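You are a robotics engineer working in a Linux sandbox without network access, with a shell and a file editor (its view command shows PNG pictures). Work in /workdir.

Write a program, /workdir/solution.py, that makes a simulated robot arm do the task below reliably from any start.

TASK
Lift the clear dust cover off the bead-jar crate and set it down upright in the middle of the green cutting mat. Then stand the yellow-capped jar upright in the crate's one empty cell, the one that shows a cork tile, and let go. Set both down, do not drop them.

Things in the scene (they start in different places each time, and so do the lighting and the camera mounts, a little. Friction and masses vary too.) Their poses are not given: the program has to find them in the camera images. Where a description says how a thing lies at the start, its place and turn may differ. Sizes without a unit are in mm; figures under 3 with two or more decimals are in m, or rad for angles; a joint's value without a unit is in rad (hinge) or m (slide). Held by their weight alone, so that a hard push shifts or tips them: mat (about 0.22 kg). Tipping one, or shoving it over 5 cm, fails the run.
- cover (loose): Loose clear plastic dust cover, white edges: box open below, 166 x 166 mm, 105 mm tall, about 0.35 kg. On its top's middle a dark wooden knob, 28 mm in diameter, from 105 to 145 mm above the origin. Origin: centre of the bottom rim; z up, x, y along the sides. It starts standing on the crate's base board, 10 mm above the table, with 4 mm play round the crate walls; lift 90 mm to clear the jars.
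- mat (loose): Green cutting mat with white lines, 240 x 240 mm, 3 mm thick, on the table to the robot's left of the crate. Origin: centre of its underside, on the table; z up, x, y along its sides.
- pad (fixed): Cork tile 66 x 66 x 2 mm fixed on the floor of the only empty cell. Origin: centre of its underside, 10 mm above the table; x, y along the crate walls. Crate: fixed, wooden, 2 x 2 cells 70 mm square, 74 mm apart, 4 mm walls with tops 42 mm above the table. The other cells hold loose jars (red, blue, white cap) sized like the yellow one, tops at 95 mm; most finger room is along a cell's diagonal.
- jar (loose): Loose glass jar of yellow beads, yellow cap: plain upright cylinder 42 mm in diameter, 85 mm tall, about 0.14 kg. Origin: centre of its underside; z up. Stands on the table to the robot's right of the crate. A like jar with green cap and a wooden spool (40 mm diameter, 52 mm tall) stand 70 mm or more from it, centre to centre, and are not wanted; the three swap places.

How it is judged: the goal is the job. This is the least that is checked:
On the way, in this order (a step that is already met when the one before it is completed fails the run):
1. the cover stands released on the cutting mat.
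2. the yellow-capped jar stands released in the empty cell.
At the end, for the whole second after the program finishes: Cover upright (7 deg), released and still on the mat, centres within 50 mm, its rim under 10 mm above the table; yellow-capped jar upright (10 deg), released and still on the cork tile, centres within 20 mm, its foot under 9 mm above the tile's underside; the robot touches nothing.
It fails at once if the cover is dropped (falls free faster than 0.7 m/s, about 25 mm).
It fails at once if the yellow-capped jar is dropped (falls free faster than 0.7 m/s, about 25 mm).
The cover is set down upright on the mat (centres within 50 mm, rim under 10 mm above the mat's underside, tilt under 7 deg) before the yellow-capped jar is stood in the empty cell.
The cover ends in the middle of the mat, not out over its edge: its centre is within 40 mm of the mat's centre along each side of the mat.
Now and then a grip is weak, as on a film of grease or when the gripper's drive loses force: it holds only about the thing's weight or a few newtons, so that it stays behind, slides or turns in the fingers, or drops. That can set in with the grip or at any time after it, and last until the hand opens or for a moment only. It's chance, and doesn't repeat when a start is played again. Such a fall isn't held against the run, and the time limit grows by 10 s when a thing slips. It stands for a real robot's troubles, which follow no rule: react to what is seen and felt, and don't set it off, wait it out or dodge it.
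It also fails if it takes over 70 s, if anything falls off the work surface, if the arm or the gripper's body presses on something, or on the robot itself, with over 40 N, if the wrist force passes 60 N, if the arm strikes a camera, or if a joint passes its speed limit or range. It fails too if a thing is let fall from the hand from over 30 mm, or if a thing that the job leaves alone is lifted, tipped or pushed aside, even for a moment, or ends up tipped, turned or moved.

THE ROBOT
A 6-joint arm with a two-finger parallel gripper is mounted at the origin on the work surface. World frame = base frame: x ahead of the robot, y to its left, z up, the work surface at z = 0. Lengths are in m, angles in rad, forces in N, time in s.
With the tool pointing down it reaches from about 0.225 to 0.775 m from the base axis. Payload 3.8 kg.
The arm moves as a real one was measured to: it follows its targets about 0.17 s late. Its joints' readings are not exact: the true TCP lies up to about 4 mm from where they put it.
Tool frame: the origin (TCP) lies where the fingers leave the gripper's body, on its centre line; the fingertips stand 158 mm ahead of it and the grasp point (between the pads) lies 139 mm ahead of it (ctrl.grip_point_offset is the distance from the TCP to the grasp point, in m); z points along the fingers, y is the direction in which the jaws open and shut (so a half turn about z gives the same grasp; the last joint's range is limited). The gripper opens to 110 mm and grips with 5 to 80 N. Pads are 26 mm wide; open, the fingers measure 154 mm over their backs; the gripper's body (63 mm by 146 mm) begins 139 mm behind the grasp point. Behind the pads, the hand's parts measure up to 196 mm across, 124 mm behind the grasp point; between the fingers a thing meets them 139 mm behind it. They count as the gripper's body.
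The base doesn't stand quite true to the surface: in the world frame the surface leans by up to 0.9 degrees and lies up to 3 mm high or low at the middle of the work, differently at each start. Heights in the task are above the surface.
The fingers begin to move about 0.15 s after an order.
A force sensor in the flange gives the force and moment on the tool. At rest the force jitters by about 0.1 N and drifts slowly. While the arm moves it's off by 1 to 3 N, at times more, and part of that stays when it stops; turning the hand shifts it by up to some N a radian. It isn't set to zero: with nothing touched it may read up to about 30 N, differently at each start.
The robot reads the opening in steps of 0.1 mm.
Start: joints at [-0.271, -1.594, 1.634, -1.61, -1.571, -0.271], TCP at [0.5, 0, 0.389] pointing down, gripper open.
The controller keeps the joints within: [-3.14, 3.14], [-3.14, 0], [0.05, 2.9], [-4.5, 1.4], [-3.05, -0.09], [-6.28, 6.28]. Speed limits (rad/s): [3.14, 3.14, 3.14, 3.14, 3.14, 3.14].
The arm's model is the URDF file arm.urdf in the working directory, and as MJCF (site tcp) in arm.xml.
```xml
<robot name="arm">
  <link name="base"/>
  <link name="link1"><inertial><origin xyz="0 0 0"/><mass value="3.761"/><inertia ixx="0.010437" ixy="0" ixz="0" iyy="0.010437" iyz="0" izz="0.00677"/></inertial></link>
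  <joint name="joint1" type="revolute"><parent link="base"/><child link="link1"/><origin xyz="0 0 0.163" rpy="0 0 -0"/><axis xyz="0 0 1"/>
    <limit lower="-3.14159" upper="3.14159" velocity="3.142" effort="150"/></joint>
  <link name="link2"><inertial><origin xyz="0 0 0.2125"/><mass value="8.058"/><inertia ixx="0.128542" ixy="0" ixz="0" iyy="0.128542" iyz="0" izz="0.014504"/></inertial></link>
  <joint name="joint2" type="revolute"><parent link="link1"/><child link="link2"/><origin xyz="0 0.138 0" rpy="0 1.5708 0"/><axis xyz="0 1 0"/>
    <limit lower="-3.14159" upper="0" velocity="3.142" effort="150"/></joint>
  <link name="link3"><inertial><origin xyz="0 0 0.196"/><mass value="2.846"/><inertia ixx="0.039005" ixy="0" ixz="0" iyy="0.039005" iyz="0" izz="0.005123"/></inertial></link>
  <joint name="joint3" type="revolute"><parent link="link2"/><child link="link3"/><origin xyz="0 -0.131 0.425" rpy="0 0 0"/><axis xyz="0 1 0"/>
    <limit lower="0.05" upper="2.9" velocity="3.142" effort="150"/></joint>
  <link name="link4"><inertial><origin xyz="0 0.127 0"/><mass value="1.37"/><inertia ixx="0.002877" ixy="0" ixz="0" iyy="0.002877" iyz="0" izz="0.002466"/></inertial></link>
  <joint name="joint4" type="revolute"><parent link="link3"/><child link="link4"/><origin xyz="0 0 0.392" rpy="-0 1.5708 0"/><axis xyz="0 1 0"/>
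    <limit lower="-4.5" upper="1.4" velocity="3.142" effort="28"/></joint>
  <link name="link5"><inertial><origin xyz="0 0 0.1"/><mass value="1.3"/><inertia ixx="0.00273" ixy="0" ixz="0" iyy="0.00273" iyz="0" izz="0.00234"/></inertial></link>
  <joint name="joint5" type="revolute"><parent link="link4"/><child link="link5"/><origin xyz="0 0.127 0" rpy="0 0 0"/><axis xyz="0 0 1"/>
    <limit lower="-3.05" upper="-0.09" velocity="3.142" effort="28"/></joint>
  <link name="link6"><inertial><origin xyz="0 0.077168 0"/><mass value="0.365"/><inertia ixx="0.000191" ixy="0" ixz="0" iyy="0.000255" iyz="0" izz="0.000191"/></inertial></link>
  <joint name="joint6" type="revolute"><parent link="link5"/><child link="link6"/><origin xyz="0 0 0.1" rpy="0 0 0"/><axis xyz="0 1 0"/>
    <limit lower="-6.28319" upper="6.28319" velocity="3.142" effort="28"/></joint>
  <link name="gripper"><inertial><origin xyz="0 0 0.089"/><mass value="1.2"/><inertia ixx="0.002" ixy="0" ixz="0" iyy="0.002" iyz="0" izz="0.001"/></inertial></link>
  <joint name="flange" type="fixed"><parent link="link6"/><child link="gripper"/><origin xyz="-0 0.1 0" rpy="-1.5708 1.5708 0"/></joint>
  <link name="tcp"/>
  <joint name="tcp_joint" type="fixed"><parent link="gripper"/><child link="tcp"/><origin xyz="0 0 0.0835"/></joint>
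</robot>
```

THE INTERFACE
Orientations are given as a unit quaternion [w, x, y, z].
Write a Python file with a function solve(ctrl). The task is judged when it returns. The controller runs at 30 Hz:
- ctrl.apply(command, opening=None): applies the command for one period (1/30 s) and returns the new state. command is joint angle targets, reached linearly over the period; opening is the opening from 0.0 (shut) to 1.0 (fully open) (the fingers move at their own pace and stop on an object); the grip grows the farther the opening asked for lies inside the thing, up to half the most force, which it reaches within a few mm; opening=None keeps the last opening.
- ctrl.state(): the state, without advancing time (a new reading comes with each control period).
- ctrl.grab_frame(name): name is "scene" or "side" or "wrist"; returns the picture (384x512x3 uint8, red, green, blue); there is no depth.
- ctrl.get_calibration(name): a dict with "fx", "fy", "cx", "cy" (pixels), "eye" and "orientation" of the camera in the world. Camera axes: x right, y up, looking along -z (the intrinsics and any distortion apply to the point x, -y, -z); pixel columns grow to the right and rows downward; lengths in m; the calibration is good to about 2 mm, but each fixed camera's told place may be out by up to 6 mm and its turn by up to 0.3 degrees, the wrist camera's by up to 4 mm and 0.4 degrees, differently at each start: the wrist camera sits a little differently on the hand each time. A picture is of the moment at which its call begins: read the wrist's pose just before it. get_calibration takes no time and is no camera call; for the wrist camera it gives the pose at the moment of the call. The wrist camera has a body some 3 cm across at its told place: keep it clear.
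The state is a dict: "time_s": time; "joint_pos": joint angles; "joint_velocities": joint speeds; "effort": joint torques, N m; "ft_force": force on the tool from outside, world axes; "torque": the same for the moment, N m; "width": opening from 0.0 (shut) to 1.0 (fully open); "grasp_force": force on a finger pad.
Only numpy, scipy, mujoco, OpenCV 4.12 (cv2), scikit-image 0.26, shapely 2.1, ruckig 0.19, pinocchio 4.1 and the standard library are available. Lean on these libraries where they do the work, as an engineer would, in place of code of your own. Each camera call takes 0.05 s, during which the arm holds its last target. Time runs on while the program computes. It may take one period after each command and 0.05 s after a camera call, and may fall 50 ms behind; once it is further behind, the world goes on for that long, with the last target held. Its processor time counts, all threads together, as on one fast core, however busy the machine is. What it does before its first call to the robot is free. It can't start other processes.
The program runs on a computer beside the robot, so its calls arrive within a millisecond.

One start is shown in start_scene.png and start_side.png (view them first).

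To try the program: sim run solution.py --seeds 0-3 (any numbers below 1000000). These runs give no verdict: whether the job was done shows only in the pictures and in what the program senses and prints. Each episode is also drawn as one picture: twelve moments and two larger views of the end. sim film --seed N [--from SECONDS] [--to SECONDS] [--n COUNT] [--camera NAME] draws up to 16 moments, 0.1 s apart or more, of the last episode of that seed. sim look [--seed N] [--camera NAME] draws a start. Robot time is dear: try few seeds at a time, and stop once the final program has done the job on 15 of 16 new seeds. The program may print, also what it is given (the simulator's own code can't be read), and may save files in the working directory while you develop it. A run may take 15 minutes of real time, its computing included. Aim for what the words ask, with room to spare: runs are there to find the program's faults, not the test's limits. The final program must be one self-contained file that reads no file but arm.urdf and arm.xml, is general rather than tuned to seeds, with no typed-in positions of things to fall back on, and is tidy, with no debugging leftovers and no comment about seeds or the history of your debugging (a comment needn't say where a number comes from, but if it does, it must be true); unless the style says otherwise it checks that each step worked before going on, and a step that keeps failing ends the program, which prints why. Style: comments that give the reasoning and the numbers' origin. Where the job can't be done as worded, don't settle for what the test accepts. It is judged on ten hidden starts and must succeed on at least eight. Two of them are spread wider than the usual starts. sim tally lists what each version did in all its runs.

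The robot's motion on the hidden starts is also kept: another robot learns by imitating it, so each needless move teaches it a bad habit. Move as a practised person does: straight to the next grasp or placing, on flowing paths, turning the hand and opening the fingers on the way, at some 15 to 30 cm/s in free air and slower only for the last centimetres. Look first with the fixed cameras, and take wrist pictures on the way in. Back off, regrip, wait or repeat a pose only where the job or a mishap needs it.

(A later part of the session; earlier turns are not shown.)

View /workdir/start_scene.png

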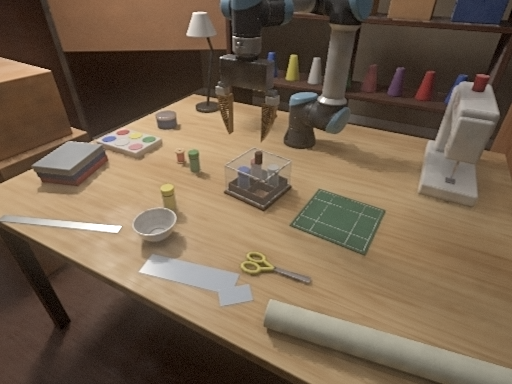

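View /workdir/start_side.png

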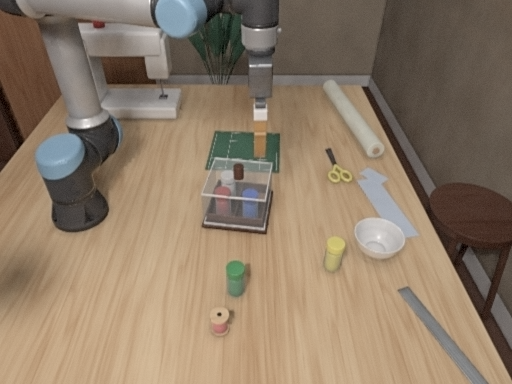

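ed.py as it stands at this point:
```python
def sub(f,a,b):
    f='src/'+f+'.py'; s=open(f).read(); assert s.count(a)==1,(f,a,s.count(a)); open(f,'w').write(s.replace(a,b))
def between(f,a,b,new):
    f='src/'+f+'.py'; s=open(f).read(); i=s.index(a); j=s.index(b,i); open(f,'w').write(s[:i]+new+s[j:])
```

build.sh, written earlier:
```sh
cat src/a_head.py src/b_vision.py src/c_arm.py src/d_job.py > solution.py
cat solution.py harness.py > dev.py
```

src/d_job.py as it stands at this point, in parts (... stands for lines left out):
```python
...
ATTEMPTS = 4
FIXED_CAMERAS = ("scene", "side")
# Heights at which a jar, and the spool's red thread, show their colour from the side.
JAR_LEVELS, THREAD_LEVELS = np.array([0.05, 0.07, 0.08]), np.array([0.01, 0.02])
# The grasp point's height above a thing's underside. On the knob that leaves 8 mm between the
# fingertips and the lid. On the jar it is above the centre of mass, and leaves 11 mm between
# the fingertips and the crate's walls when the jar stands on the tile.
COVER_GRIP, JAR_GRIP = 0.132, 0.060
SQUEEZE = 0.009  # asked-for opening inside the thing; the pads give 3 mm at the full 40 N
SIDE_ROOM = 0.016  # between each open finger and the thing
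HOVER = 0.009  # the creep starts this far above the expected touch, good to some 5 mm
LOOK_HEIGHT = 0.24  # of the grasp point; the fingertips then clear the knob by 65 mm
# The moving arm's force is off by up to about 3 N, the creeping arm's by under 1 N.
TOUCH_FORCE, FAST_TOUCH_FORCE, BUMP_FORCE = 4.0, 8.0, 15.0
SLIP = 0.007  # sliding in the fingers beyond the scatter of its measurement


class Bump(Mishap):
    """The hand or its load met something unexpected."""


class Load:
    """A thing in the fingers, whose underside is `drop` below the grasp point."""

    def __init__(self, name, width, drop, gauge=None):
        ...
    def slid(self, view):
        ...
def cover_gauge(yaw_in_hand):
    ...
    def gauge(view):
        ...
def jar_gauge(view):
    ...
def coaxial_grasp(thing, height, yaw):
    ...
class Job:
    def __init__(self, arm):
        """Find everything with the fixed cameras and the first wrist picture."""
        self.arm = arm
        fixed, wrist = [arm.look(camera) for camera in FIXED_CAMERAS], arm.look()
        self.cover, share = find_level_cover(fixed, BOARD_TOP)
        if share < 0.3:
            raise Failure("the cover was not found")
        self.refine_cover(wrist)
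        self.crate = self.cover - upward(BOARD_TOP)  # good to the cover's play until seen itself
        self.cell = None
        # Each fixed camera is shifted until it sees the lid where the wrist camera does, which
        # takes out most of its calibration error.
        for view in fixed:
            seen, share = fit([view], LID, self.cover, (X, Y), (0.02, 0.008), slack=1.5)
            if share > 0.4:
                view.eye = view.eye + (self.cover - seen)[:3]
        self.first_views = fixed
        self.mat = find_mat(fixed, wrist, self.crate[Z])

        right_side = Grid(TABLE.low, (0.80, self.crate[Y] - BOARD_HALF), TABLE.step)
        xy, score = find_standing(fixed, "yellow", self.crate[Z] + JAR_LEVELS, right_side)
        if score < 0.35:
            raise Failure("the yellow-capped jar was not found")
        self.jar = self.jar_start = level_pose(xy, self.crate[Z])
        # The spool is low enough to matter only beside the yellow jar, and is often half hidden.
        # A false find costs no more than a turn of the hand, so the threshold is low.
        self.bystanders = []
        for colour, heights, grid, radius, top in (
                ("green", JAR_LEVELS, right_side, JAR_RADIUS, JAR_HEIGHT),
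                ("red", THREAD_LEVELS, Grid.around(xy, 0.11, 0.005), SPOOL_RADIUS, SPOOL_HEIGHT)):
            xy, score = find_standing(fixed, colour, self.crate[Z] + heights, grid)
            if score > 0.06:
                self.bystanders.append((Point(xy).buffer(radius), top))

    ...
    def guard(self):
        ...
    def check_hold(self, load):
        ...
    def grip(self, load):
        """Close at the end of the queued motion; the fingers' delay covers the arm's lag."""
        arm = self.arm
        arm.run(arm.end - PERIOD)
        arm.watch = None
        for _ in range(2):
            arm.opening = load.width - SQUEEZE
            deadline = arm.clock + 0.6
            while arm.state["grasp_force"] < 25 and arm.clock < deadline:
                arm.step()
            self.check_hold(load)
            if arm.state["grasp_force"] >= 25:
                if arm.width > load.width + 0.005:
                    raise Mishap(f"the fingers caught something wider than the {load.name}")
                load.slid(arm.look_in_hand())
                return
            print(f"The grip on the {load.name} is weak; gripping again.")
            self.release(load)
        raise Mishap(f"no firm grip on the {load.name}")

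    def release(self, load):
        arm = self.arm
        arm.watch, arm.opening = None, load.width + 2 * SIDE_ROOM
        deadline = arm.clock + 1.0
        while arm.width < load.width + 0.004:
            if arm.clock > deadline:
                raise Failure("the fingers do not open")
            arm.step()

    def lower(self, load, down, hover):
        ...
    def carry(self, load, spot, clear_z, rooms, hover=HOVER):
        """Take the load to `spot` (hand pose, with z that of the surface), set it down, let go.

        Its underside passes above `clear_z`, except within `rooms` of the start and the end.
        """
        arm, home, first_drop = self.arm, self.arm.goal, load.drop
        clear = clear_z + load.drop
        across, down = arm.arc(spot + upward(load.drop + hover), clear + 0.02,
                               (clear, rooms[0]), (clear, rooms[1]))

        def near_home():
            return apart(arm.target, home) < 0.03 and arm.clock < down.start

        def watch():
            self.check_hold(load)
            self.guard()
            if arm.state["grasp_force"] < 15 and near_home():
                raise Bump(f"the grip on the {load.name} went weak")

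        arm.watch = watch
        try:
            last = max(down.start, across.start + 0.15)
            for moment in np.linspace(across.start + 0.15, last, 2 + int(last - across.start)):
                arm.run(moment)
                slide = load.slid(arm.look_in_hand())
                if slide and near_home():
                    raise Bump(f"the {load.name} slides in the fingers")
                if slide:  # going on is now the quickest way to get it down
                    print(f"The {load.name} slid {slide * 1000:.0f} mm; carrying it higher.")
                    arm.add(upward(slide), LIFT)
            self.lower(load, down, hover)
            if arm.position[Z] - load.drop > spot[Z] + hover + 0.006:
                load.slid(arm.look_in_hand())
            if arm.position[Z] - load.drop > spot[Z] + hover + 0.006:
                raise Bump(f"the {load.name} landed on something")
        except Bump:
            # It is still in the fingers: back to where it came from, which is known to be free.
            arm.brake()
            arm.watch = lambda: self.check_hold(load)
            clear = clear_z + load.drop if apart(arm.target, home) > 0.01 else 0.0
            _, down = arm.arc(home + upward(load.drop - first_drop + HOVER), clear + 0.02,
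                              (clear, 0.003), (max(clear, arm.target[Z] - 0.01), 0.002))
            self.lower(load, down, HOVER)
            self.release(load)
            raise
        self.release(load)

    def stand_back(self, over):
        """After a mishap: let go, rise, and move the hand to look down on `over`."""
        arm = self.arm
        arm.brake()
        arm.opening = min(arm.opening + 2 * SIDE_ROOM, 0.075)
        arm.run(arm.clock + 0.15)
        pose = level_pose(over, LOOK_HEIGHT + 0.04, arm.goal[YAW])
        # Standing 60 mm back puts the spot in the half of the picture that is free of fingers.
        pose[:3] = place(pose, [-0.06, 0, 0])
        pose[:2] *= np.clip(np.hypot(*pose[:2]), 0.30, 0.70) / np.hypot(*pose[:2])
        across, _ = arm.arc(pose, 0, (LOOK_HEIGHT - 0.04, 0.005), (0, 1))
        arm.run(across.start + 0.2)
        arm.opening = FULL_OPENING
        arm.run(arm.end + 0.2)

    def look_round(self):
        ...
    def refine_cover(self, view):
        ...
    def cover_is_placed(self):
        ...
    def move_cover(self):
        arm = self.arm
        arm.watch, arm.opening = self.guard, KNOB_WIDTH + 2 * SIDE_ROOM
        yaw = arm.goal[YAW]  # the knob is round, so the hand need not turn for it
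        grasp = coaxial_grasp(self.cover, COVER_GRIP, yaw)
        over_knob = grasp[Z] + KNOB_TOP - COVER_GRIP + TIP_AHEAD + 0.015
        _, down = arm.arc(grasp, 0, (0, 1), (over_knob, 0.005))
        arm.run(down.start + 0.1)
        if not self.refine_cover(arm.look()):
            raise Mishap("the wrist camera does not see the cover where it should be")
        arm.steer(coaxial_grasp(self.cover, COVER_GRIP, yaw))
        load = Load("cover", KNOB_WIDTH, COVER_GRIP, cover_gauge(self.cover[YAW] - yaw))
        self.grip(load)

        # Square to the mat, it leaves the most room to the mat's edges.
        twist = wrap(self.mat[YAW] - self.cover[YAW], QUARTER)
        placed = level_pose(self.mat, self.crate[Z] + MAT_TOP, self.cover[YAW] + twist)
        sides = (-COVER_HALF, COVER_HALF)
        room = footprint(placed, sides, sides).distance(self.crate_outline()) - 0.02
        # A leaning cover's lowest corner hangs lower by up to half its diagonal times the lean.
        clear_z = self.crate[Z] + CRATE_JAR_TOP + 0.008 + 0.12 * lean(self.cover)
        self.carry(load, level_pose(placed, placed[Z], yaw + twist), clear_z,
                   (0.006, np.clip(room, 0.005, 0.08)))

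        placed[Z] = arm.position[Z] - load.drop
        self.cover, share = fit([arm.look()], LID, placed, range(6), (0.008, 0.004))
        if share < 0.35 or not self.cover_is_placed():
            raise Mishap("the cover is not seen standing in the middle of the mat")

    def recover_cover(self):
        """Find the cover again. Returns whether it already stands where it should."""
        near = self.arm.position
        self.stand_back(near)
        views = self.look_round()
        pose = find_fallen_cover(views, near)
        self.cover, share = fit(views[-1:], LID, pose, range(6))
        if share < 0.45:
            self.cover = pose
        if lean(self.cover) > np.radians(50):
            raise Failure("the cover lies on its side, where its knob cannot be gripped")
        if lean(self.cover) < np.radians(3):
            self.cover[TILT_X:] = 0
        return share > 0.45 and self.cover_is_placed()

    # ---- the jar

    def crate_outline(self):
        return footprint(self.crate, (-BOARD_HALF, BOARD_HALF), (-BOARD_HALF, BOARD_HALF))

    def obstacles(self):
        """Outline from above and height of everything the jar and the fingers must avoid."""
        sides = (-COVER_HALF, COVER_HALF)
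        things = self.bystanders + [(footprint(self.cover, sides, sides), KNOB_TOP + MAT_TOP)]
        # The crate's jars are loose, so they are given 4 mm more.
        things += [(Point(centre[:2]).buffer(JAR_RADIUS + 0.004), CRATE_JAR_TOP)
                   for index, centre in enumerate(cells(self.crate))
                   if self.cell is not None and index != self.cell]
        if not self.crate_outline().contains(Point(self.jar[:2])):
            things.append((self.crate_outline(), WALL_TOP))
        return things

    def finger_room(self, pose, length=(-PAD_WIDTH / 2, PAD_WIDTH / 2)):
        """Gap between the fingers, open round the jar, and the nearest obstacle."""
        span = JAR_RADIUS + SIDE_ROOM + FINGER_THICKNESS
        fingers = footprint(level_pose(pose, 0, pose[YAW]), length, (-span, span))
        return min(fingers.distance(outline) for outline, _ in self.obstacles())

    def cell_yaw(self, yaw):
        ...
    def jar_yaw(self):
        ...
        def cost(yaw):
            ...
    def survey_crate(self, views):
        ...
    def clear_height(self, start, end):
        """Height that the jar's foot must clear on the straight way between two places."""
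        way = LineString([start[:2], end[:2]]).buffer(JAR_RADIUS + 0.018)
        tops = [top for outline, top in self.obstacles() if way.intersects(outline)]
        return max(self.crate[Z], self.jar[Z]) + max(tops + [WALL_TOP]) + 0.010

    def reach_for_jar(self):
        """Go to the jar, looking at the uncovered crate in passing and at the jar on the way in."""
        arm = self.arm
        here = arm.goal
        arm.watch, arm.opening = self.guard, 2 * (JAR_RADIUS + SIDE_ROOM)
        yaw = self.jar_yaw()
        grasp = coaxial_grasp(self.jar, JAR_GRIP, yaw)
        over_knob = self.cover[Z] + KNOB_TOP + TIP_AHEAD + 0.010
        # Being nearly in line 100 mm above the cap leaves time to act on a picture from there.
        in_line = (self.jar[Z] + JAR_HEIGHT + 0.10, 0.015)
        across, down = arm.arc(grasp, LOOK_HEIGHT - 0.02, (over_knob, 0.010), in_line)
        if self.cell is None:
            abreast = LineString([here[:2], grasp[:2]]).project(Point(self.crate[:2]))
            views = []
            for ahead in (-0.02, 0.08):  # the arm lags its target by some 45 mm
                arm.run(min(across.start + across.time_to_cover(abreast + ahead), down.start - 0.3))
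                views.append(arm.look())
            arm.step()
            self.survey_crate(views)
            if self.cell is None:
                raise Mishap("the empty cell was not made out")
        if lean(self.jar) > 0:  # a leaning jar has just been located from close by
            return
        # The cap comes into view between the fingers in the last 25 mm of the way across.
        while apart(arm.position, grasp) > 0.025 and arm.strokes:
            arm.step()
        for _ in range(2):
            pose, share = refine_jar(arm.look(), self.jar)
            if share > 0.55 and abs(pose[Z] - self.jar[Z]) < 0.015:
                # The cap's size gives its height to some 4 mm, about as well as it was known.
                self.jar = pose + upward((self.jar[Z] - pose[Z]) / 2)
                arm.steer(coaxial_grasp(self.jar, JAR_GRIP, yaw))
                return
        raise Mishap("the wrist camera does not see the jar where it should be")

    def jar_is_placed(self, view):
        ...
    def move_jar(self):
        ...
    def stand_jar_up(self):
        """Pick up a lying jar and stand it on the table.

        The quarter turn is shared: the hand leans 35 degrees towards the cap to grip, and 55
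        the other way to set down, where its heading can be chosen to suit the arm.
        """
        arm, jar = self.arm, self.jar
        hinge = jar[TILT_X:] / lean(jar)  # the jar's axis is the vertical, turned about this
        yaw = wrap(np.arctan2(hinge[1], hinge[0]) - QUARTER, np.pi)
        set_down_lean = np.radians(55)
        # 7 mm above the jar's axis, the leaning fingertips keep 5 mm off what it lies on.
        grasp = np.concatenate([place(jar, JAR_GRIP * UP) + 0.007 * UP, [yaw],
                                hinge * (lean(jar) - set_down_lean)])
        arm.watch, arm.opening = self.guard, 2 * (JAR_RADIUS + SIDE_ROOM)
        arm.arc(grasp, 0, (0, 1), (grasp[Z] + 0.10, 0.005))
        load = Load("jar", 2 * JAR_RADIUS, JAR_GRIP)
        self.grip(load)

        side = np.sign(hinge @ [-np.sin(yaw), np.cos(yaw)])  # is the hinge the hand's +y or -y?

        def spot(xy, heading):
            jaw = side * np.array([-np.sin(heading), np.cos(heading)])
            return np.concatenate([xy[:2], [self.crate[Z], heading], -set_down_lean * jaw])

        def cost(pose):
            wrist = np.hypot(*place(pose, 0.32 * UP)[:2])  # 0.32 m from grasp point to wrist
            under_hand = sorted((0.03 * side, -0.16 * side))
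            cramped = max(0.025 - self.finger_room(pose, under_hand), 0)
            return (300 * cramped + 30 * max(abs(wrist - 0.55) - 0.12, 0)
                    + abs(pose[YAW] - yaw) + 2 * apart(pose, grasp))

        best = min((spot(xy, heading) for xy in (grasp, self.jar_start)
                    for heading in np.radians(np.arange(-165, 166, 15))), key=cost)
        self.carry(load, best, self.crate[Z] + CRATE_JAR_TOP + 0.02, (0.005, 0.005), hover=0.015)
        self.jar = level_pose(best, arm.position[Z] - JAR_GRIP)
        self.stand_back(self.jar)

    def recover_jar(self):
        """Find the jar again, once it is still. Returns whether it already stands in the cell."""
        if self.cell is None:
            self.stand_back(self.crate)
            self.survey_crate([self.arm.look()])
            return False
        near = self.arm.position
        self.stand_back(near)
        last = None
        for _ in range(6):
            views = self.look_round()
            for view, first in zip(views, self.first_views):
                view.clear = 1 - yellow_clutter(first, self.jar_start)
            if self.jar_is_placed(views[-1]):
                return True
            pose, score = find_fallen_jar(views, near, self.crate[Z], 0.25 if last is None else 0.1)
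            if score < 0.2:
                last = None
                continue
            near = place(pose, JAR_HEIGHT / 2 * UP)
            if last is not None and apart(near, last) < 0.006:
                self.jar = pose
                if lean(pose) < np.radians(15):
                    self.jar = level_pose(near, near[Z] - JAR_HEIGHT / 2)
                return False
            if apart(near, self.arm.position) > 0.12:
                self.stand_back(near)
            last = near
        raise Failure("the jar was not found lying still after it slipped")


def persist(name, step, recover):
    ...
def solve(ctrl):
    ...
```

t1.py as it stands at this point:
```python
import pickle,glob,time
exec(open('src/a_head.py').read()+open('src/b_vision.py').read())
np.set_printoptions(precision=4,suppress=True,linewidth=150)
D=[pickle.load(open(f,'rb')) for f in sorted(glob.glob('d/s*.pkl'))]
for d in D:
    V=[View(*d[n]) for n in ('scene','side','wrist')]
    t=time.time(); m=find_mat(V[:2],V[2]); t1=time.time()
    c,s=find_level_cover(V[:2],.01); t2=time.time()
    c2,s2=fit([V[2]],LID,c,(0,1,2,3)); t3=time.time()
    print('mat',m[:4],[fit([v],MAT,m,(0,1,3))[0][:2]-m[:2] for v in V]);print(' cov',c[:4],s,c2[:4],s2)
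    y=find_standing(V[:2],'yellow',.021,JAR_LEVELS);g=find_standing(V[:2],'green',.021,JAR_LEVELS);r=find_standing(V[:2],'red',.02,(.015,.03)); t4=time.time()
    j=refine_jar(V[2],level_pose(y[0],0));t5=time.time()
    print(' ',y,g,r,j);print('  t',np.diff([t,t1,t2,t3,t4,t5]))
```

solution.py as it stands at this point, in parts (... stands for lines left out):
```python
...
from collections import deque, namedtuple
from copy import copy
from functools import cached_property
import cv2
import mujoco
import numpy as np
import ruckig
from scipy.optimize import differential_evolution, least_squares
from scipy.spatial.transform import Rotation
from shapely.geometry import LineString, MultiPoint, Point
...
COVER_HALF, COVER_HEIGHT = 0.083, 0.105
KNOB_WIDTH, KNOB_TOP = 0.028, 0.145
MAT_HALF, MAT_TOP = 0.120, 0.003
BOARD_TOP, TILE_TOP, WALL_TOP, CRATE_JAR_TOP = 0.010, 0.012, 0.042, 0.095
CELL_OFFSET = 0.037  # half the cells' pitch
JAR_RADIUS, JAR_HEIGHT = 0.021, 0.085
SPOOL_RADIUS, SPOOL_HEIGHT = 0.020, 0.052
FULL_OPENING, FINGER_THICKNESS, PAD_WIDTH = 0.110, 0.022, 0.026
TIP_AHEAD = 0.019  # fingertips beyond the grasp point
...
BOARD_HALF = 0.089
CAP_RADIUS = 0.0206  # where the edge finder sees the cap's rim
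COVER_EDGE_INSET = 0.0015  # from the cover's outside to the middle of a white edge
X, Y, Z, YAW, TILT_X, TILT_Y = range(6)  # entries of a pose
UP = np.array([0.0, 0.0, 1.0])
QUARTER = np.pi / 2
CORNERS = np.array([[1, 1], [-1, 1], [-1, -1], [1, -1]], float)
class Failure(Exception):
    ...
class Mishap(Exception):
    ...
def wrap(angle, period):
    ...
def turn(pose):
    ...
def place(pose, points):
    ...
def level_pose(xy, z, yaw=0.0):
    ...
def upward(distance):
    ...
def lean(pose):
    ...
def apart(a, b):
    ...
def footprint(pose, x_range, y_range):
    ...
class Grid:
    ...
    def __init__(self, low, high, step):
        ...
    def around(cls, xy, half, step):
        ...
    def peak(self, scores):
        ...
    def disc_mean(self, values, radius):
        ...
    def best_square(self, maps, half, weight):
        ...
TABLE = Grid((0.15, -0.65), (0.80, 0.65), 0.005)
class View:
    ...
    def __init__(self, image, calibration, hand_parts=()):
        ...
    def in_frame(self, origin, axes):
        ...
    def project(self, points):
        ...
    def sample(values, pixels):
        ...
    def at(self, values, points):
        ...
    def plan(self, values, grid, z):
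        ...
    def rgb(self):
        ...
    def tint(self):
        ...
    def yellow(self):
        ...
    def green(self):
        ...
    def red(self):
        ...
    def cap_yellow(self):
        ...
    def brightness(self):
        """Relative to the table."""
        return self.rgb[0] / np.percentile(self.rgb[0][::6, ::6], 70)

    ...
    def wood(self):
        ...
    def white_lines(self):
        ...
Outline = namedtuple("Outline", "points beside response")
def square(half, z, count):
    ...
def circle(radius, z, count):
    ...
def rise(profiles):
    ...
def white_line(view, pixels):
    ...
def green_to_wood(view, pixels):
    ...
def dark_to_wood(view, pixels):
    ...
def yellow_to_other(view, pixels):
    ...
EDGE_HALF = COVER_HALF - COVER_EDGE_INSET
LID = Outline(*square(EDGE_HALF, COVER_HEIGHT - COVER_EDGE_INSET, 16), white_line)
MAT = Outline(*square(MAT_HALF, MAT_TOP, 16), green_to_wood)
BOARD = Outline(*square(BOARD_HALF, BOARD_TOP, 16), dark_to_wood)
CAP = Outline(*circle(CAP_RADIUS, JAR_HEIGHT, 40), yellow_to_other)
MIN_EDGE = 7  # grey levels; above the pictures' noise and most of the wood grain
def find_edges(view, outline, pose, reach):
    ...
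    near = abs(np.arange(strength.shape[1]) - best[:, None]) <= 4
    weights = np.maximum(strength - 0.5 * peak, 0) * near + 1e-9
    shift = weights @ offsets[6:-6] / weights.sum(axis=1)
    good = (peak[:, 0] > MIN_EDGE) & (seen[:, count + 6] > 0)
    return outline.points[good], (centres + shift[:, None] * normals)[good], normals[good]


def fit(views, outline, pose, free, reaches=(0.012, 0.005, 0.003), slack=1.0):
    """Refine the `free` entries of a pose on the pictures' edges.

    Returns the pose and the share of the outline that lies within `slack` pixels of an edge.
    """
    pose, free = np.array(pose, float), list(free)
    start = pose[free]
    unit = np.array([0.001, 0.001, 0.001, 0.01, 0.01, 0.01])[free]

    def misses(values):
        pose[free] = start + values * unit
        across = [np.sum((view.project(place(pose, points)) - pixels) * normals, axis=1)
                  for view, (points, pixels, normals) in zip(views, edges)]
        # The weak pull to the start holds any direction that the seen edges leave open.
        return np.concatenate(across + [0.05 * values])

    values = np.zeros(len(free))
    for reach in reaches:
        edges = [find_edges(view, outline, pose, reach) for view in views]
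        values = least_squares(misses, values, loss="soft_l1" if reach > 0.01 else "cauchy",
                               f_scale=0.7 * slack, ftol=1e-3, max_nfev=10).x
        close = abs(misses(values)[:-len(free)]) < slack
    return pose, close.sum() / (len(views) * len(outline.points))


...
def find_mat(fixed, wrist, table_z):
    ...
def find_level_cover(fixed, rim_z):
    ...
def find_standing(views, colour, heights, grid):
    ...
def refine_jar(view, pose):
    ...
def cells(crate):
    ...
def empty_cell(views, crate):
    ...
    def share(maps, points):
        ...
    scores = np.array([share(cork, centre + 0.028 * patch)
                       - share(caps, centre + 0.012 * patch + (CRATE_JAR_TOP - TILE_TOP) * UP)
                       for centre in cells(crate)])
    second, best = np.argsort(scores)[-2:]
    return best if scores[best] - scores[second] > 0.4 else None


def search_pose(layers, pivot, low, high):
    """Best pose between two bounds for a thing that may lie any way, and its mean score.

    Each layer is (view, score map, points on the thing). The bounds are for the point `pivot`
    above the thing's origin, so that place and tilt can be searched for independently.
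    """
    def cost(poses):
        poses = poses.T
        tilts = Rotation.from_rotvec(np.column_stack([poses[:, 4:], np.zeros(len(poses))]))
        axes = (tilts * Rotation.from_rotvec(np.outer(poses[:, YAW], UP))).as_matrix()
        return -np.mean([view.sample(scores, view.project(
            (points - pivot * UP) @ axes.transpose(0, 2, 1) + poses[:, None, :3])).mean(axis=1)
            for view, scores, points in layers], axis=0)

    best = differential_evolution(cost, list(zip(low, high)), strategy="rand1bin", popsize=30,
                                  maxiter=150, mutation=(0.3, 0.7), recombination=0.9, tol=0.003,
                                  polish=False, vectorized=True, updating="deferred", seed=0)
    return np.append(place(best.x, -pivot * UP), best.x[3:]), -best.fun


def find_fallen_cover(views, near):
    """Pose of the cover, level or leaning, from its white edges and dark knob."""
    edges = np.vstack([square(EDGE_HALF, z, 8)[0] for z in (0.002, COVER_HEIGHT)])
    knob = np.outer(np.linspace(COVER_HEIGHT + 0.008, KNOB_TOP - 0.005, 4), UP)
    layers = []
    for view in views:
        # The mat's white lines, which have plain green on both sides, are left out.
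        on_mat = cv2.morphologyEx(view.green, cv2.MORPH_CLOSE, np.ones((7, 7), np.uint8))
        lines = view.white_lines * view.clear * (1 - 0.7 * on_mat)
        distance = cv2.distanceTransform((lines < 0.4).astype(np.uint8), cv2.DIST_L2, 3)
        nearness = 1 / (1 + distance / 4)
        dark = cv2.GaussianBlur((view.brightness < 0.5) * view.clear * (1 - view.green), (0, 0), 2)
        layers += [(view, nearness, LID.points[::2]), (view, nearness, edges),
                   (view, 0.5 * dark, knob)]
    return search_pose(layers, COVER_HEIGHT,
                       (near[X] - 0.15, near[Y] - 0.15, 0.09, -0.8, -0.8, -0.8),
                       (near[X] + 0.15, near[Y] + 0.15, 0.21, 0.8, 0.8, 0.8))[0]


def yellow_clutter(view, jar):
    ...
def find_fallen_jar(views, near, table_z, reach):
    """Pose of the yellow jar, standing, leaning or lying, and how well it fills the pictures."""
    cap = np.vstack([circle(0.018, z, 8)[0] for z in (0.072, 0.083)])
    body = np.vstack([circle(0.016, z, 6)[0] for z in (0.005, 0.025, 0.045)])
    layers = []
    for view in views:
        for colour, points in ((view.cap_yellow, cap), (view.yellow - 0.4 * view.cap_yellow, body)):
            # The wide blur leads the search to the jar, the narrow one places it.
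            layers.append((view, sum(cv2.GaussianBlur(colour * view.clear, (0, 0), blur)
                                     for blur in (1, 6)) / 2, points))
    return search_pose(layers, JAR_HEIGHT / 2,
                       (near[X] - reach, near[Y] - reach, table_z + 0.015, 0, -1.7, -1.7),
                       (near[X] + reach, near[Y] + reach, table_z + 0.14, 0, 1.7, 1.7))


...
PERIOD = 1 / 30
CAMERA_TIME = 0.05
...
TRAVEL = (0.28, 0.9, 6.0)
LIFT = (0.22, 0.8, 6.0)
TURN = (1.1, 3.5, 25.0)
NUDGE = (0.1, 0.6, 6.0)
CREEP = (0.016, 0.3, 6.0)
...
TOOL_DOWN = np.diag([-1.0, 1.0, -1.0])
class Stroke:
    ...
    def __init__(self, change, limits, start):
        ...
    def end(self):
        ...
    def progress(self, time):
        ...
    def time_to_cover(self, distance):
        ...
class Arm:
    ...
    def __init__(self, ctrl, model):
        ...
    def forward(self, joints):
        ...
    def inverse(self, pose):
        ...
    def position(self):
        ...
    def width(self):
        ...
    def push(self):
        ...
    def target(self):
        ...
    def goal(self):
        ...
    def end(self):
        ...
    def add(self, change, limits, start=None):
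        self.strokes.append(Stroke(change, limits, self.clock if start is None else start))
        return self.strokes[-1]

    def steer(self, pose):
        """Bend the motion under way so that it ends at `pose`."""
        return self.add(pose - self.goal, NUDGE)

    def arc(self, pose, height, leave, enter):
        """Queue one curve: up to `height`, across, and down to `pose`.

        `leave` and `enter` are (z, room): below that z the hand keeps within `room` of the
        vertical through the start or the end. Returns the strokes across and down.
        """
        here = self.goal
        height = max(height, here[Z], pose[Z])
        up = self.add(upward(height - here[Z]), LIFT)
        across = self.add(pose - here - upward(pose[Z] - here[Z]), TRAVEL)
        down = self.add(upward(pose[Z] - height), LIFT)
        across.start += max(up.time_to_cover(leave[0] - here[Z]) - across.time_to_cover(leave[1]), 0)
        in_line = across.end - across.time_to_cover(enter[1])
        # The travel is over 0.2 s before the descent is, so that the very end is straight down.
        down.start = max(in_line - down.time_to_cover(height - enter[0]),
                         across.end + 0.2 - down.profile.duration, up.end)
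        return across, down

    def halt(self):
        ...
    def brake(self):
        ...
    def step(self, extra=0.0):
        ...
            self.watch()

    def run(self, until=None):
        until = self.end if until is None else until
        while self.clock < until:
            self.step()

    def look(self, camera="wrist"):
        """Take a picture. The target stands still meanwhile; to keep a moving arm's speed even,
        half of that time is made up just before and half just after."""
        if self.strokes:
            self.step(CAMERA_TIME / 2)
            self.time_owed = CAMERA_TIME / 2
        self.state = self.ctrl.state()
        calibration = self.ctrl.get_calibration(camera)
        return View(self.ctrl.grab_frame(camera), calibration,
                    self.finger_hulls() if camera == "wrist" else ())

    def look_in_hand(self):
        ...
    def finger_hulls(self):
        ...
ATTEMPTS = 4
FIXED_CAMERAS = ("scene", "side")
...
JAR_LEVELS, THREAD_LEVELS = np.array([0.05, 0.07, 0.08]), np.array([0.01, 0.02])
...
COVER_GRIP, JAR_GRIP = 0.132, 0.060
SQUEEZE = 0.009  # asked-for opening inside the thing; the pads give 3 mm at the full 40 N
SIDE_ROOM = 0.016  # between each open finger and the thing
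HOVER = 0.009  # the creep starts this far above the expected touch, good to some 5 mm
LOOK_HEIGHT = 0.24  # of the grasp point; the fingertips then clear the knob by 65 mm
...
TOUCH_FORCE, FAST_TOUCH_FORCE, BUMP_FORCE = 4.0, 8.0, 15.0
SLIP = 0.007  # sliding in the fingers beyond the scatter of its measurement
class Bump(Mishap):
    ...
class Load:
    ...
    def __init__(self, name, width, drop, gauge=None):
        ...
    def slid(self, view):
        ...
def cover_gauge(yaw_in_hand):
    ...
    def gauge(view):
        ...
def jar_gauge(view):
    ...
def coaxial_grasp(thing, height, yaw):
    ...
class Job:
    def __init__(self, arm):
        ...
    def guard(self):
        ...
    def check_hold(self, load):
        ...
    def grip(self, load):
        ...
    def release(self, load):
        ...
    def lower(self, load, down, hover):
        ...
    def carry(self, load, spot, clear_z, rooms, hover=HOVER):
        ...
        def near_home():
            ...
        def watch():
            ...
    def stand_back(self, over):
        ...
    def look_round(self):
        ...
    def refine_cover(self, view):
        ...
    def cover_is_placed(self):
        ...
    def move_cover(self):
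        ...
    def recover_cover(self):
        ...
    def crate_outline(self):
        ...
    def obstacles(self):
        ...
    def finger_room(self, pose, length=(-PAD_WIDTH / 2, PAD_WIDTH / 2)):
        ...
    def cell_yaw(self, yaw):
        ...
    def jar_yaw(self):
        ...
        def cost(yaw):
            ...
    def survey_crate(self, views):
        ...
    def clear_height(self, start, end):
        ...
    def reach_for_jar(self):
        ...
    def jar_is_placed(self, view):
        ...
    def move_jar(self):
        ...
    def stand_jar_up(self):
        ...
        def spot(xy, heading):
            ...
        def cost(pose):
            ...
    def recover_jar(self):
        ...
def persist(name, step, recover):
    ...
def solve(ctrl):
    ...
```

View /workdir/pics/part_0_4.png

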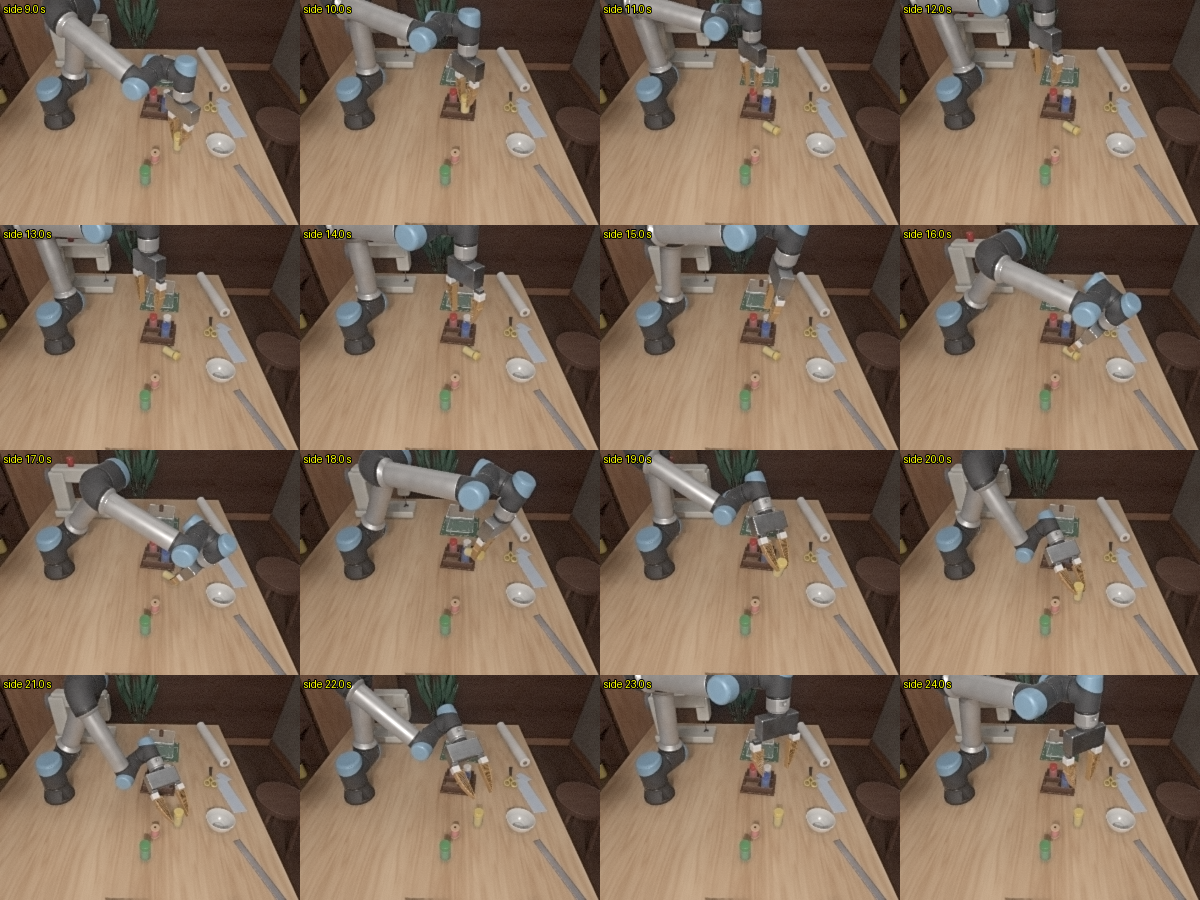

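```bash
cd /workdir; python - <<'E'
from ed import *
import re
j='d_job'; v='b_vision'
sub(v,'''        """Relative to the table."""
        return self.rgb[0] / np.percentile(self.rgb[0][::6, ::6], 70)''','''        """Of the strongest colour channel, relative to the table."""
        value = np.max(self.rgb, axis=0)
        return value / np.percentile(value[::6, ::6], 70)''')
between(v,'def search_pose','    best = diff','''def search_pose(layers, pivot, low, high, floor):
    """Best pose between two bounds for a thing that may lie any way, and its mean score.

    Each layer is (view, score map, points on the thing); no point may be below `floor`. The
    bounds are for the point `pivot` above the thing's origin, which uncouples place and tilt.
    """
    def cost(poses):
        poses = poses.T
        tilts = Rotation.from_rotvec(np.column_stack([poses[:, TILT_X:], np.zeros(len(poses))]))
        axes = (tilts * Rotation.from_rotvec(np.outer(poses[:, YAW], UP))).as_matrix()
        total = 0
        for view, scores, points in layers:
            world = (points - pivot * UP) @ axes.transpose(0, 2, 1) + poses[:, None, :3]
            sunk = np.maximum(floor - world[..., Z].min(axis=1), 0)
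            total = total + 30 * sunk - view.sample(scores, view.project(world)).mean(axis=1)
        return total / len(layers)

''')
sub(v,'def find_fallen_cover(views, near)','def find_fallen_cover(views, near, table_z)')
sub(v,'0.21, 0.8, 0.8, 0.8))[0]','0.21, 0.8, 0.8, 0.8), table_z - 0.003)[0]')
sub(v,'''table_z + 0.14, 0, 1.7, 1.7))''','''table_z + 0.14, 0, 1.7, 1.7),
                       floor=table_z + 0.003)  # the points lie 3 mm inside the glass''')
sub(v,'reaches=(0.012, 0.005, 0.003)','reaches=(0.015, 0.005, 0.003)')
sub(j,'find_fallen_cover(views, near)','find_fallen_cover(views, near, self.crate[Z])')
sub(j,'''        if score < 0.35:
            raise Failure("the yellow-capped jar was not found")
        self.jar = self.jar_start = level_pose(xy, self.crate[Z])
''','''        if score < 0.15:
            raise Failure("the yellow-capped jar was not found")
        self.jar = level_pose(xy, self.crate[Z])
        pose, share = fit(fixed, CAP, self.jar, (X, Y), (0.012, 0.005), slack=1.5)
        self.jar = self.jar_start = pose if share > 0.4 else self.jar
''')
sub(j,'''SIDE_ROOM = 0.016  # between each open finger and the thing
''','''OPEN = 0.074  # 16 mm of room on each side of the jar, yet slim enough between its neighbours
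''')
s=open('src/d_job.py').read()
s=s.replace('load.width + 2 * SIDE_ROOM','OPEN').replace('KNOB_WIDTH + 2 * SIDE_ROOM','OPEN').replace('2 * (JAR_RADIUS + SIDE_ROOM)','OPEN').replace('min(arm.opening + 2 * SIDE_ROOM, 0.075)','OPEN').replace('JAR_RADIUS + SIDE_ROOM +','OPEN / 2 +').replace('Bump','Snag').replace('self.release(load)','self.release(load)')
open('src/d_job.py','w').write(s)
sub(j,'"""The hand or its load met something unexpected."""','"""A mishap after which the load, if there is one, is still in the fingers."""')
sub(j,'SLIP = 0.007','''UNSURE_HOVER = 0.018  # for a load that has slid, or was gripped lying down
FIRM_GRIP, WEAK_GRIP = 25.0, 15.0  # pad force; a sound grip reads 40 N
SLIP = 0.007''')
sub(j,'["grasp_force"] < 25','["grasp_force"] < FIRM_GRIP');sub(j,'["grasp_force"] >= 25','["grasp_force"] >= FIRM_GRIP');sub(j,'["grasp_force"] < 15','["grasp_force"] < WEAK_GRIP')
sub(j,'''            last = max(down.start, across.start + 0.15)
            for moment in np.linspace(across.start + 0.15, last, 2 + int(last - across.start)):''','''            # A greasy grip feels like a sound one, so the load is also watched, from the moment
            # it is off its place until the descent is under way.
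            first, last = across.start + 0.15, down.start + 0.2
            for moment in np.linspace(first, last, 2 + int((last - first) / 0.7)):''')
sub(j,'''            if arm.position[Z] - load.drop > spot[Z] + hover + 0.006:
                load.slid(arm.look_in_hand())
            if arm.position[Z] - load.drop > spot[Z] + hover + 0.006:
                raise''','''            if stopped_high():
                load.slid(arm.look_in_hand())  # it may only have slid since the last picture
            if stopped_high():
                raise''')
sub(j,'''        def watch():
            self.check''','''        def stopped_high():
            return arm.position[Z] - load.drop > spot[Z] + hover + 0.006

        def watch():
            self.check''')
between(j,'''            # It is still in the fingers''','''    def stand_back''','''            self.put_back(load, home - upward(first_drop), clear_z)
            raise
        self.release(load)

    def put_back(self, load, spot, clear_z):
        """Return a load that is still held to where it came from, which is known to be free."""
        arm = self.arm
        arm.brake()
        load.slid(arm.look_in_hand())
        arm.watch = lambda: self.check_hold(load)
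        height = clear_z + load.drop + 0.01 if apart(arm.target, spot) > 0.01 else arm.target[Z]
        _, down = arm.arc(spot + upward(load.drop + UNSURE_HOVER), height,
                          (height - 0.01, 0.003), (height - 0.01, 0.002))
        self.lower(load, down, UNSURE_HOVER)
        self.release(load)

''')
sub(j,'hover=0.015','UNSURE_HOVER')
sub(j,'''        _, down = arm.arc(grasp, 0, (0, 1), (over_knob, 0.005))
        arm.run(down.start + 0.1)
        if not self.refine_cover(arm.look()):
            raise Mishap("the wrist camera does not see the cover where it should be")
''','''        _, down = arm.arc(grasp, enter=(over_knob, 0.005))
        arm.run(down.start + 0.1)
        arm.run_to_within(0.07, grasp)
        if not any(self.refine_cover(arm.look()) for _ in range(2)):
            raise Mishap("the wrist camera does not see the cover where it should be")
        if not self.cover_touched:
            self.crate, self.cover_touched = self.cover - upward(BOARD_TOP), True
''')
sub(j,'        self.cell = None\n','        self.cover_touched, self.cell = False, None\n')
sub(j,'''        while apart(arm.position, grasp) > 0.025 and arm.strokes:
            arm.step()
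''','''        arm.run_to_within(0.025, grasp)
''')
sub('c_arm','''    def look(self''','''    def run_to_within(self, distance, pose):
        while self.strokes and apart(self.position, pose) > distance:
            self.step()

    def look(self''')
sub('c_arm','def arc(self, pose, height, leave, enter)','def arc(self, pose, height=0.0, leave=(0.0, 1.0), enter=(0.0, 1.0))')
sub(j,'arm.arc(pose, 0, (LOOK_HEIGHT - 0.04, 0.005), (0, 1))','arm.arc(pose, leave=(LOOK_HEIGHT - 0.04, 0.005))')
sub(j,'''        arm.arc(grasp, 0, (0, 1), (grasp[Z] + 0.10, 0.005))
''','''        _, down = arm.arc(grasp + upward(0.03), enter=(grasp[Z] + 0.10, 0.005))
        arm.add(upward(-0.03), WARY, down.end - 0.15)
''')
sub('c_arm','CREEP = (','WARY = (0.035, 0.3, 6.0)  # for fingertips that may meet something\nCREEP = (')
sub(j,'''        sides = (-COVER_HALF, COVER_HALF)
        room = footprint(placed, sides, sides).distance(self.crate_outline()) - 0.02
        # A leaning cover's lowest corner hangs lower by up to half its diagonal times the lean.
        clear_z = self.crate[Z] + CRATE_JAR_TOP + 0.008 + 0.12 * lean(self.cover)
''','''        crate = outline(self.crate, BOARD_HALF)
        room = outline(placed, COVER_HALF).distance(crate) - 0.02
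        way = outline(placed, COVER_HALF).union(outline(self.cover, COVER_HALF)).convex_hull
        top = CRATE_JAR_TOP if way.distance(crate) < 0.01 else MAT_TOP
        # A leaning cover's lowest corner hangs lower by up to half its diagonal times the lean.
        clear_z = self.crate[Z] + top + 0.008 + 0.12 * lean(self.cover)
''')
between(j,'    def crate_outline','    def obstacles','')
sub(j,'''        sides = (-COVER_HALF, COVER_HALF)
        things = self.bystanders + [(footprint(self.cover, sides, sides), KNOB_TOP + MAT_TOP)]''','''        things = self.bystanders + [(outline(self.cover, COVER_HALF), KNOB_TOP + MAT_TOP)]''')
sub(j,'''        if not self.crate_outline().contains(Point(self.jar[:2])):
            things.append((self.crate_outline(), WALL_TOP))''','''        crate = outline(self.crate, BOARD_HALF)
        if not crate.contains(Point(self.jar[:2])):
            things.append((crate, WALL_TOP))''')
sub(j,'fingers.distance(outline) for outline, _','fingers.distance(shape) for shape, _')
sub(j,'for outline, top in self.obstacles() if way.intersects(outline)','for shape, top in self.obstacles() if way.intersects(shape)')
s=open('src/d_job.py').read(); open('src/d_job.py','w').write(s.replace('outline(placed,','square_area(placed,').replace('outline(self.','square_area(self.'))
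open('src/a_head.py','a').write('''def square_area(pose, half):
    return footprint(pose, (-half, half), (-half, half))


''')
sub(j,'''        self.cover, share = fit(views[-1:], LID, pose, range(6))
''','''        mat, share = fit(views, MAT, self.mat, (X, Y, YAW), (0.02, 0.012), slack=2.5)
        if share > 0.4:  # the fall may have shifted it
            self.mat = mat
        self.cover, share = fit(views[-1:], LID, pose, range(6))
''')
sub(j,'''                if lean(pose) < np.radians(15):
''','''                # Below its tipping angle of 26 degrees a jar rights itself, so it is upright.
                if lean(pose) < np.radians(22):
''')
sub(j,'''                self.stand_back(near)
            last = near''','''                self.stand_back(near)
            else:
                self.arm.run(self.arm.clock + 0.3)  # long enough to tell if it rolls
            last = near''')
sub(j,'''        if lean(self.jar) > 0:  # a leaning jar has just been located from close by
            return''','''        if lean(self.jar) > 0:  # a leaning jar has just been located from close by
            arm.add(upward(0.04), LIFT, down.start)
            arm.add(upward(-0.04), WARY, down.end - 0.15)
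            return''')
E
python - <<'E'
s=open('/workdir/harness.py').read()
s=s.replace("    G=[];","""    _as=np.argsort
    def ec(views,crate,f=empty_cell):
        np.argsort=lambda x:(print('   cells',x),_as(x))[1]
        try: return f(views,crate)
        finally: np.argsort=_as
    g['empty_cell']=ec
    G=[];""")
open('/workdir/harness.py','w').write(s)
E
sh build.sh; echo "{}" > inj.txt; sim run dev.py --seeds 100-107
```

```text
seed 100: ran (14.47 s, 0.1 s of it while the program computed)
  peaks (forces smoothed over 0.04 s; joint_speed as a share of its limit): {'wrist_N': 20.1, 'joint_speed': 0.29}
  printed:
      0.25 __init__ (array([ 0.4443,  0.2974,  0.0007, -0.1199]), array([ 0.4731, -0.0251,  0.0107,  0.1718]), array([ 0.5   , -0.3783]), [array([ 0.435, -0.265]), array([ 0.57, -0.29])])
      4.53 lower foot 0.0031 vs crate z, left 0.0000
      4.78 move_cover [-0.0002 -0.0011  0.0024 -0.0028 -0.0043  0.008 ]
      4.78 jar_yaw -0.61 room 0.034
       cells [ 0.9597 -0.9998 -1.     -0.9964]
      6.72 survey_crate (array([ 0.4728, -0.0269,  0.0004,  0.172 ]), np.int64(0))
      7.83 refine_jar (array([ 0.5039, -0.3797,  0.0028]), 0.85, array([ 0.0039, -0.0013,  0.0021]))
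      12.08 lower foot 0.0130 vs crate z, left 0.0000
      13.17 refine_jar (array([0.5034, 0.0147, 0.021 ]), 0.775, array([ 0.0005, -0.0012,  0.0086]))
    Done: the cover is on the mat and the jar stands in the cell.
      gauges [-132.9, -133.0, -132.7, -133.1, 30.0, 28.0, 29.0, 28.0, 28.0]
       d/r131091.pkl
seed 101: ran (12.82 s, 0.1 s of it while the program computed)
  peaks (forces smoothed over 0.04 s; joint_speed as a share of its limit): {'wrist_N': 19.64, 'joint_speed': 0.3}
  printed:
      0.25 __init__ (array([0.5939, 0.2093, 0.0016, 0.0362]), array([ 0.5558, -0.06  ,  0.0116, -0.039 ]), array([ 0.6015, -0.2511]), [array([ 0.43, -0.22])])
      4.40 lower foot 0.0022 vs crate z, left 0.0000
      4.65 move_cover [ 0.0082 -0.0016  0.0019 -0.0016 -0.0095 -0.0022]
      4.65 jar_yaw 0.75 room 0.049
       cells [-0.9939 -0.9936  0.7839 -0.5862]
      6.18 survey_crate (array([ 0.5574, -0.0607,  0.0014, -0.0404]), np.int64(2))
      6.90 refine_jar (array([ 0.6043, -0.2525,  0.0065]), 0.875, array([ 0.0028, -0.0014,  0.005 ]))
      10.43 lower foot 0.0126 vs crate z, left 0.0000
      11.52 refine_jar (array([ 0.5187, -0.0971,  0.0149]), 1.0, array([-0.0002, -0.0009,  0.0015]))
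    Done: the cover is on the mat and the jar stands in the cell.
      gauges [-132.3, -132.2, -132.2, -132.2, 24.0, 24.0, 24.0, 27.0]
       d/r129614.pkl
seed 102: ran (14.37 s, 0.12 s of it while the program computed)
  peaks (forces smoothed over 0.04 s; joint_speed as a share of its limit): {'wrist_N': 21.91, 'joint_speed': 0.32}
  printed:
      0.28 __init__ (array([ 0.4679,  0.4109, -0.0052, -0.0508]), array([0.5115, 0.0748, 0.0048, 0.0367]), array([ 0.518 , -0.3231]), [array([ 0.44, -0.33]), array([ 0.575, -0.27 ])])
      4.46 lower foot 0.0060 vs crate z, left 0.0000
      4.71 move_cover [0.0009 0.0004 0.0067 0.0005 0.0065 0.0058]
      4.71 jar_yaw 0.82 room 0.024
       cells [-0.9872 -0.9363 -0.9454  0.9681]
      6.61 survey_crate (array([ 0.5138,  0.0768, -0.0055,  0.0419]), np.int64(3))
      7.96 refine_jar (array([ 0.5223, -0.3182, -0.0063]), 1.0, array([ 0.0043,  0.0049, -0.0011]))
      11.99 lower foot 0.0088 vs crate z, left 0.0000
      13.07 refine_jar (array([0.554 , 0.0418, 0.0136]), 0.95, array([0.0016, 0.0004, 0.0071]))
    Done: the cover is on the mat and the jar stands in the cell.
      gauges [-130.8, -131.1, -117.4, -103.4, 21.0, 22.0, 22.0, 21.0]
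       d/r130390.pkl
seed 103: ran (14.24 s, 0.11 s of it while the program computed)
  peaks (forces smoothed over 0.04 s; joint_speed as a share of its limit): {'wrist_N': 24.08, 'joint_speed': 0.25}
  printed:
      0.26 __init__ (array([ 0.4378,  0.429 , -0.0011,  0.0753]), array([0.4828, 0.0771, 0.0089, 0.0715]), array([ 0.3861, -0.2618]), [array([ 0.54 , -0.325]), array([ 0.4  , -0.345])])
      4.67 lower foot 0.0032 vs crate z, left 0.0000
      4.92 move_cover [-0.0002 -0.0034  0.0026 -0.0025 -0.0108  0.0116]
      4.92 jar_yaw -0.71 room 0.032
       cells [-1.      0.9106 -1.     -1.    ]
      6.86 survey_crate (array([ 0.4833,  0.0799, -0.0022,  0.0734]), np.int64(1))
      8.01 refine_jar (array([ 0.3885, -0.2559,  0.0009]), 0.925, array([0.0024, 0.0059, 0.002 ]))
      11.86 lower foot 0.0195 vs crate z, left 0.0000
      12.94 refine_jar (array([0.4432, 0.1101, 0.0159]), 0.825, array([-0.0006, -0.004 ,  0.006 ]))
    Done: the cover is on the mat and the jar stands in the cell.
      gauges [-131.7, -132.0, -132.3, -132.1, 21.0, 21.0, 16.0, 16.0, 16.0]
       d/r126871.pkl
seed 104: ran (13.16 s, 0.07 s of it while the program computed)
  peaks (forces smoothed over 0.04 s; joint_speed as a share of its limit): {'wrist_N': 26.56, 'joint_speed': 0.24}
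  printed:
      0.23 __init__ (array([ 0.4939,  0.3192,  0.0018, -0.0943]), array([ 0.4697,  0.0098,  0.0118, -0.0234]), array([ 0.6306, -0.1959]), [array([ 0.465, -0.36 ])])
      4.31 lower foot 0.0053 vs crate z, left 0.0000
      4.56 move_cover [-0.0014  0.0007  0.0039 -0.001   0.0044  0.0163]
      4.56 jar_yaw -0.81 room 0.121
       cells [-0.8029 -0.8801  0.7614 -0.881 ]
      6.29 survey_crate (array([ 0.4717,  0.012 ,  0.0015, -0.0244]), np.int64(2))
      7.08 refine_jar (array([ 0.6336, -0.1929,  0.0015]), 0.975, array([ 0.003 ,  0.003 , -0.0003]))
      10.78 lower foot 0.0148 vs crate z, left 0.0000
      11.86 refine_jar (array([ 0.4345, -0.0254,  0.0194]), 0.8, array([ 0.0007, -0.0014,  0.0059]))
    Done: the cover is on the mat and the jar stands in the cell.
      gauges [-133.0, -133.1, -125.1, -133.4, 21.0, 21.0, 19.0, 21.0]
       d/r130650.pkl
seed 105: ran (20.01 s, 1.01 s of it while the program computed)
  peaks (forces smoothed over 0.04 s; joint_speed as a share of its limit): {'wrist_N': 54.7, 'joint_speed': 0.2}
  printed:
      0.25 __init__ (array([ 0.5902,  0.3011,  0.0039, -0.0023]), array([ 0.5825, -0.0864,  0.0139,  0.0333]), array([ 0.5092, -0.401 ]), [array([ 0.395, -0.405]), array([ 0.415, -0.29 ])])
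    While moving the cover: the cover slipped out of the fingers.
      4.10 find_fallen_cover [ 0.5805 -0.0912  0.0126  0.0347 -0.012   0.0157]
      4.10 recover_cover (array([ 0.5806, -0.091 ,  0.0136,  0.0328,  0.    ,  0.    ]), False)
      7.55 lower foot 0.0121 vs crate z, left 0.0000
    While moving the cover: the hand met something on its way.
      9.73 find_fallen_cover [ 0.5805 -0.0904  0.012   0.0333 -0.0081  0.0127]
      9.73 recover_cover (array([ 0.5695, -0.0882, -0.02  ,  0.0371, -0.077 ,  0.0265]), False)
    While moving the cover: the hand met something on its way.
      13.06 find_fallen_cover [ 0.5805 -0.0906  0.0117  0.0289 -0.0125  0.0116]
      13.06 recover_cover (array([ 0.5808, -0.09  ,  0.0136,  0.0325,  0.    ,  0.    ]), False)
      16.51 lower foot 0.0122 vs crate z, left 0.0000
    While moving the cover: the hand met something on its way.
      18.71 find_fallen_cover [ 0.5804 -0.091   0.0122  0.0327 -0.0119  0.0129]
      18.71 recover_cover (array([ 0.5696, -0.0884, -0.02  ,  0.0365, -0.0792,  0.0254]), False)
    Stopped: moving the cover went wrong 4 times.
      gauges [-132.1, -132.2, -132.3, -132.4, -132.4]
       d/r128241.pkl
seed 106: ran (14.87 s, 0.11 s of it while the program computed)
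  peaks (forces smoothed over 0.04 s; joint_speed as a share of its limit): {'wrist_N': 22.85, 'joint_speed': 0.26}
  printed:
      0.26 __init__ (array([ 0.5273,  0.3227,  0.002 , -0.0035]), array([ 0.5453, -0.0165,  0.012 , -0.1141]), array([ 0.4978, -0.4434]), [array([ 0.62 , -0.225])])
      4.41 lower foot 0.0060 vs crate z, left 0.0000
      4.66 move_cover [ 0.0004  0.0003  0.0061  0.0012  0.0058 -0.0014]
      4.66 jar_yaw 0.67 room 0.201
       cells [-0.9724  0.9995 -0.9272 -0.9876]
      6.59 survey_crate (array([ 0.5476, -0.0144,  0.002 , -0.115 ]), np.int64(1))
      8.01 refine_jar (array([ 0.499 , -0.4438, -0.002 ]), 1.0, array([ 0.0012, -0.0004, -0.004 ]))
      12.49 lower foot 0.0143 vs crate z, left 0.0000
      13.57 refine_jar (array([0.5156, 0.0265, 0.0162]), 1.0, array([ 0.0006, -0.0001,  0.0023]))
    Done: the cover is on the mat and the jar stands in the cell.
      gauges [-131.7, -131.6, -131.6, -132.0, None, None, -0.0, 16.0, 17.0]
       d/r126145.pkl
seed 107: ran (15.56 s, 0.12 s of it while the program computed)
  peaks (forces smoothed over 0.04 s; joint_speed as a share of its limit): {'wrist_N': 13.58, 'joint_speed': 0.21}
  printed:
      0.28 __init__ (array([ 0.5504,  0.4459, -0.0017,  0.0572]), array([0.5467, 0.0767, 0.0083, 0.2101]), array([ 0.4613, -0.4508]), [array([ 0.595, -0.255])])
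      4.86 lower foot 0.0014 vs crate z, left 0.0000
      5.11 move_cover [-0.0007 -0.0027  0.0011  0.0026 -0.0108  0.0073]
      5.11 jar_yaw -0.58 room 0.157
       cells [-1.     -1.     -1.      0.7768]
      7.17 survey_crate (array([ 0.5468,  0.077 , -0.0029,  0.2121]), np.int64(3))
      8.96 refine_jar (array([ 0.4653, -0.4559,  0.0047]), 0.85, array([ 0.004 , -0.0051,  0.0064]))
      13.18 lower foot 0.0135 vs crate z, left 0.0000
      14.26 refine_jar (array([0.5918, 0.0463, 0.0195]), 0.8, array([ 0.001 , -0.0023,  0.0104]))
    Done: the cover is on the mat and the jar stands in the cell.
      gauges [-131.7, -131.8, -131.9, -131.9, 28.0, 28.0, 28.0, 26.0, 23.0]
       d/r129803.pkl
seed 100 drawn, picture: /workdir/pics/film_30_100.png
seed 101 drawn, picture: /workdir/pics/film_30_101.png
seed 102 drawn, picture: /workdir/pics/film_30_102.png
seed 103 drawn, picture: /workdir/pics/film_30_103.png
seed 104 drawn, picture: /workdir/pics/film_30_104.png
seed 105 drawn, picture: /workdir/pics/film_30_105.png
seed 106 drawn, picture: /workdir/pics/film_30_106.png
seed 107 drawn, picture: /workdir/pics/film_30_107.png
8 run
```

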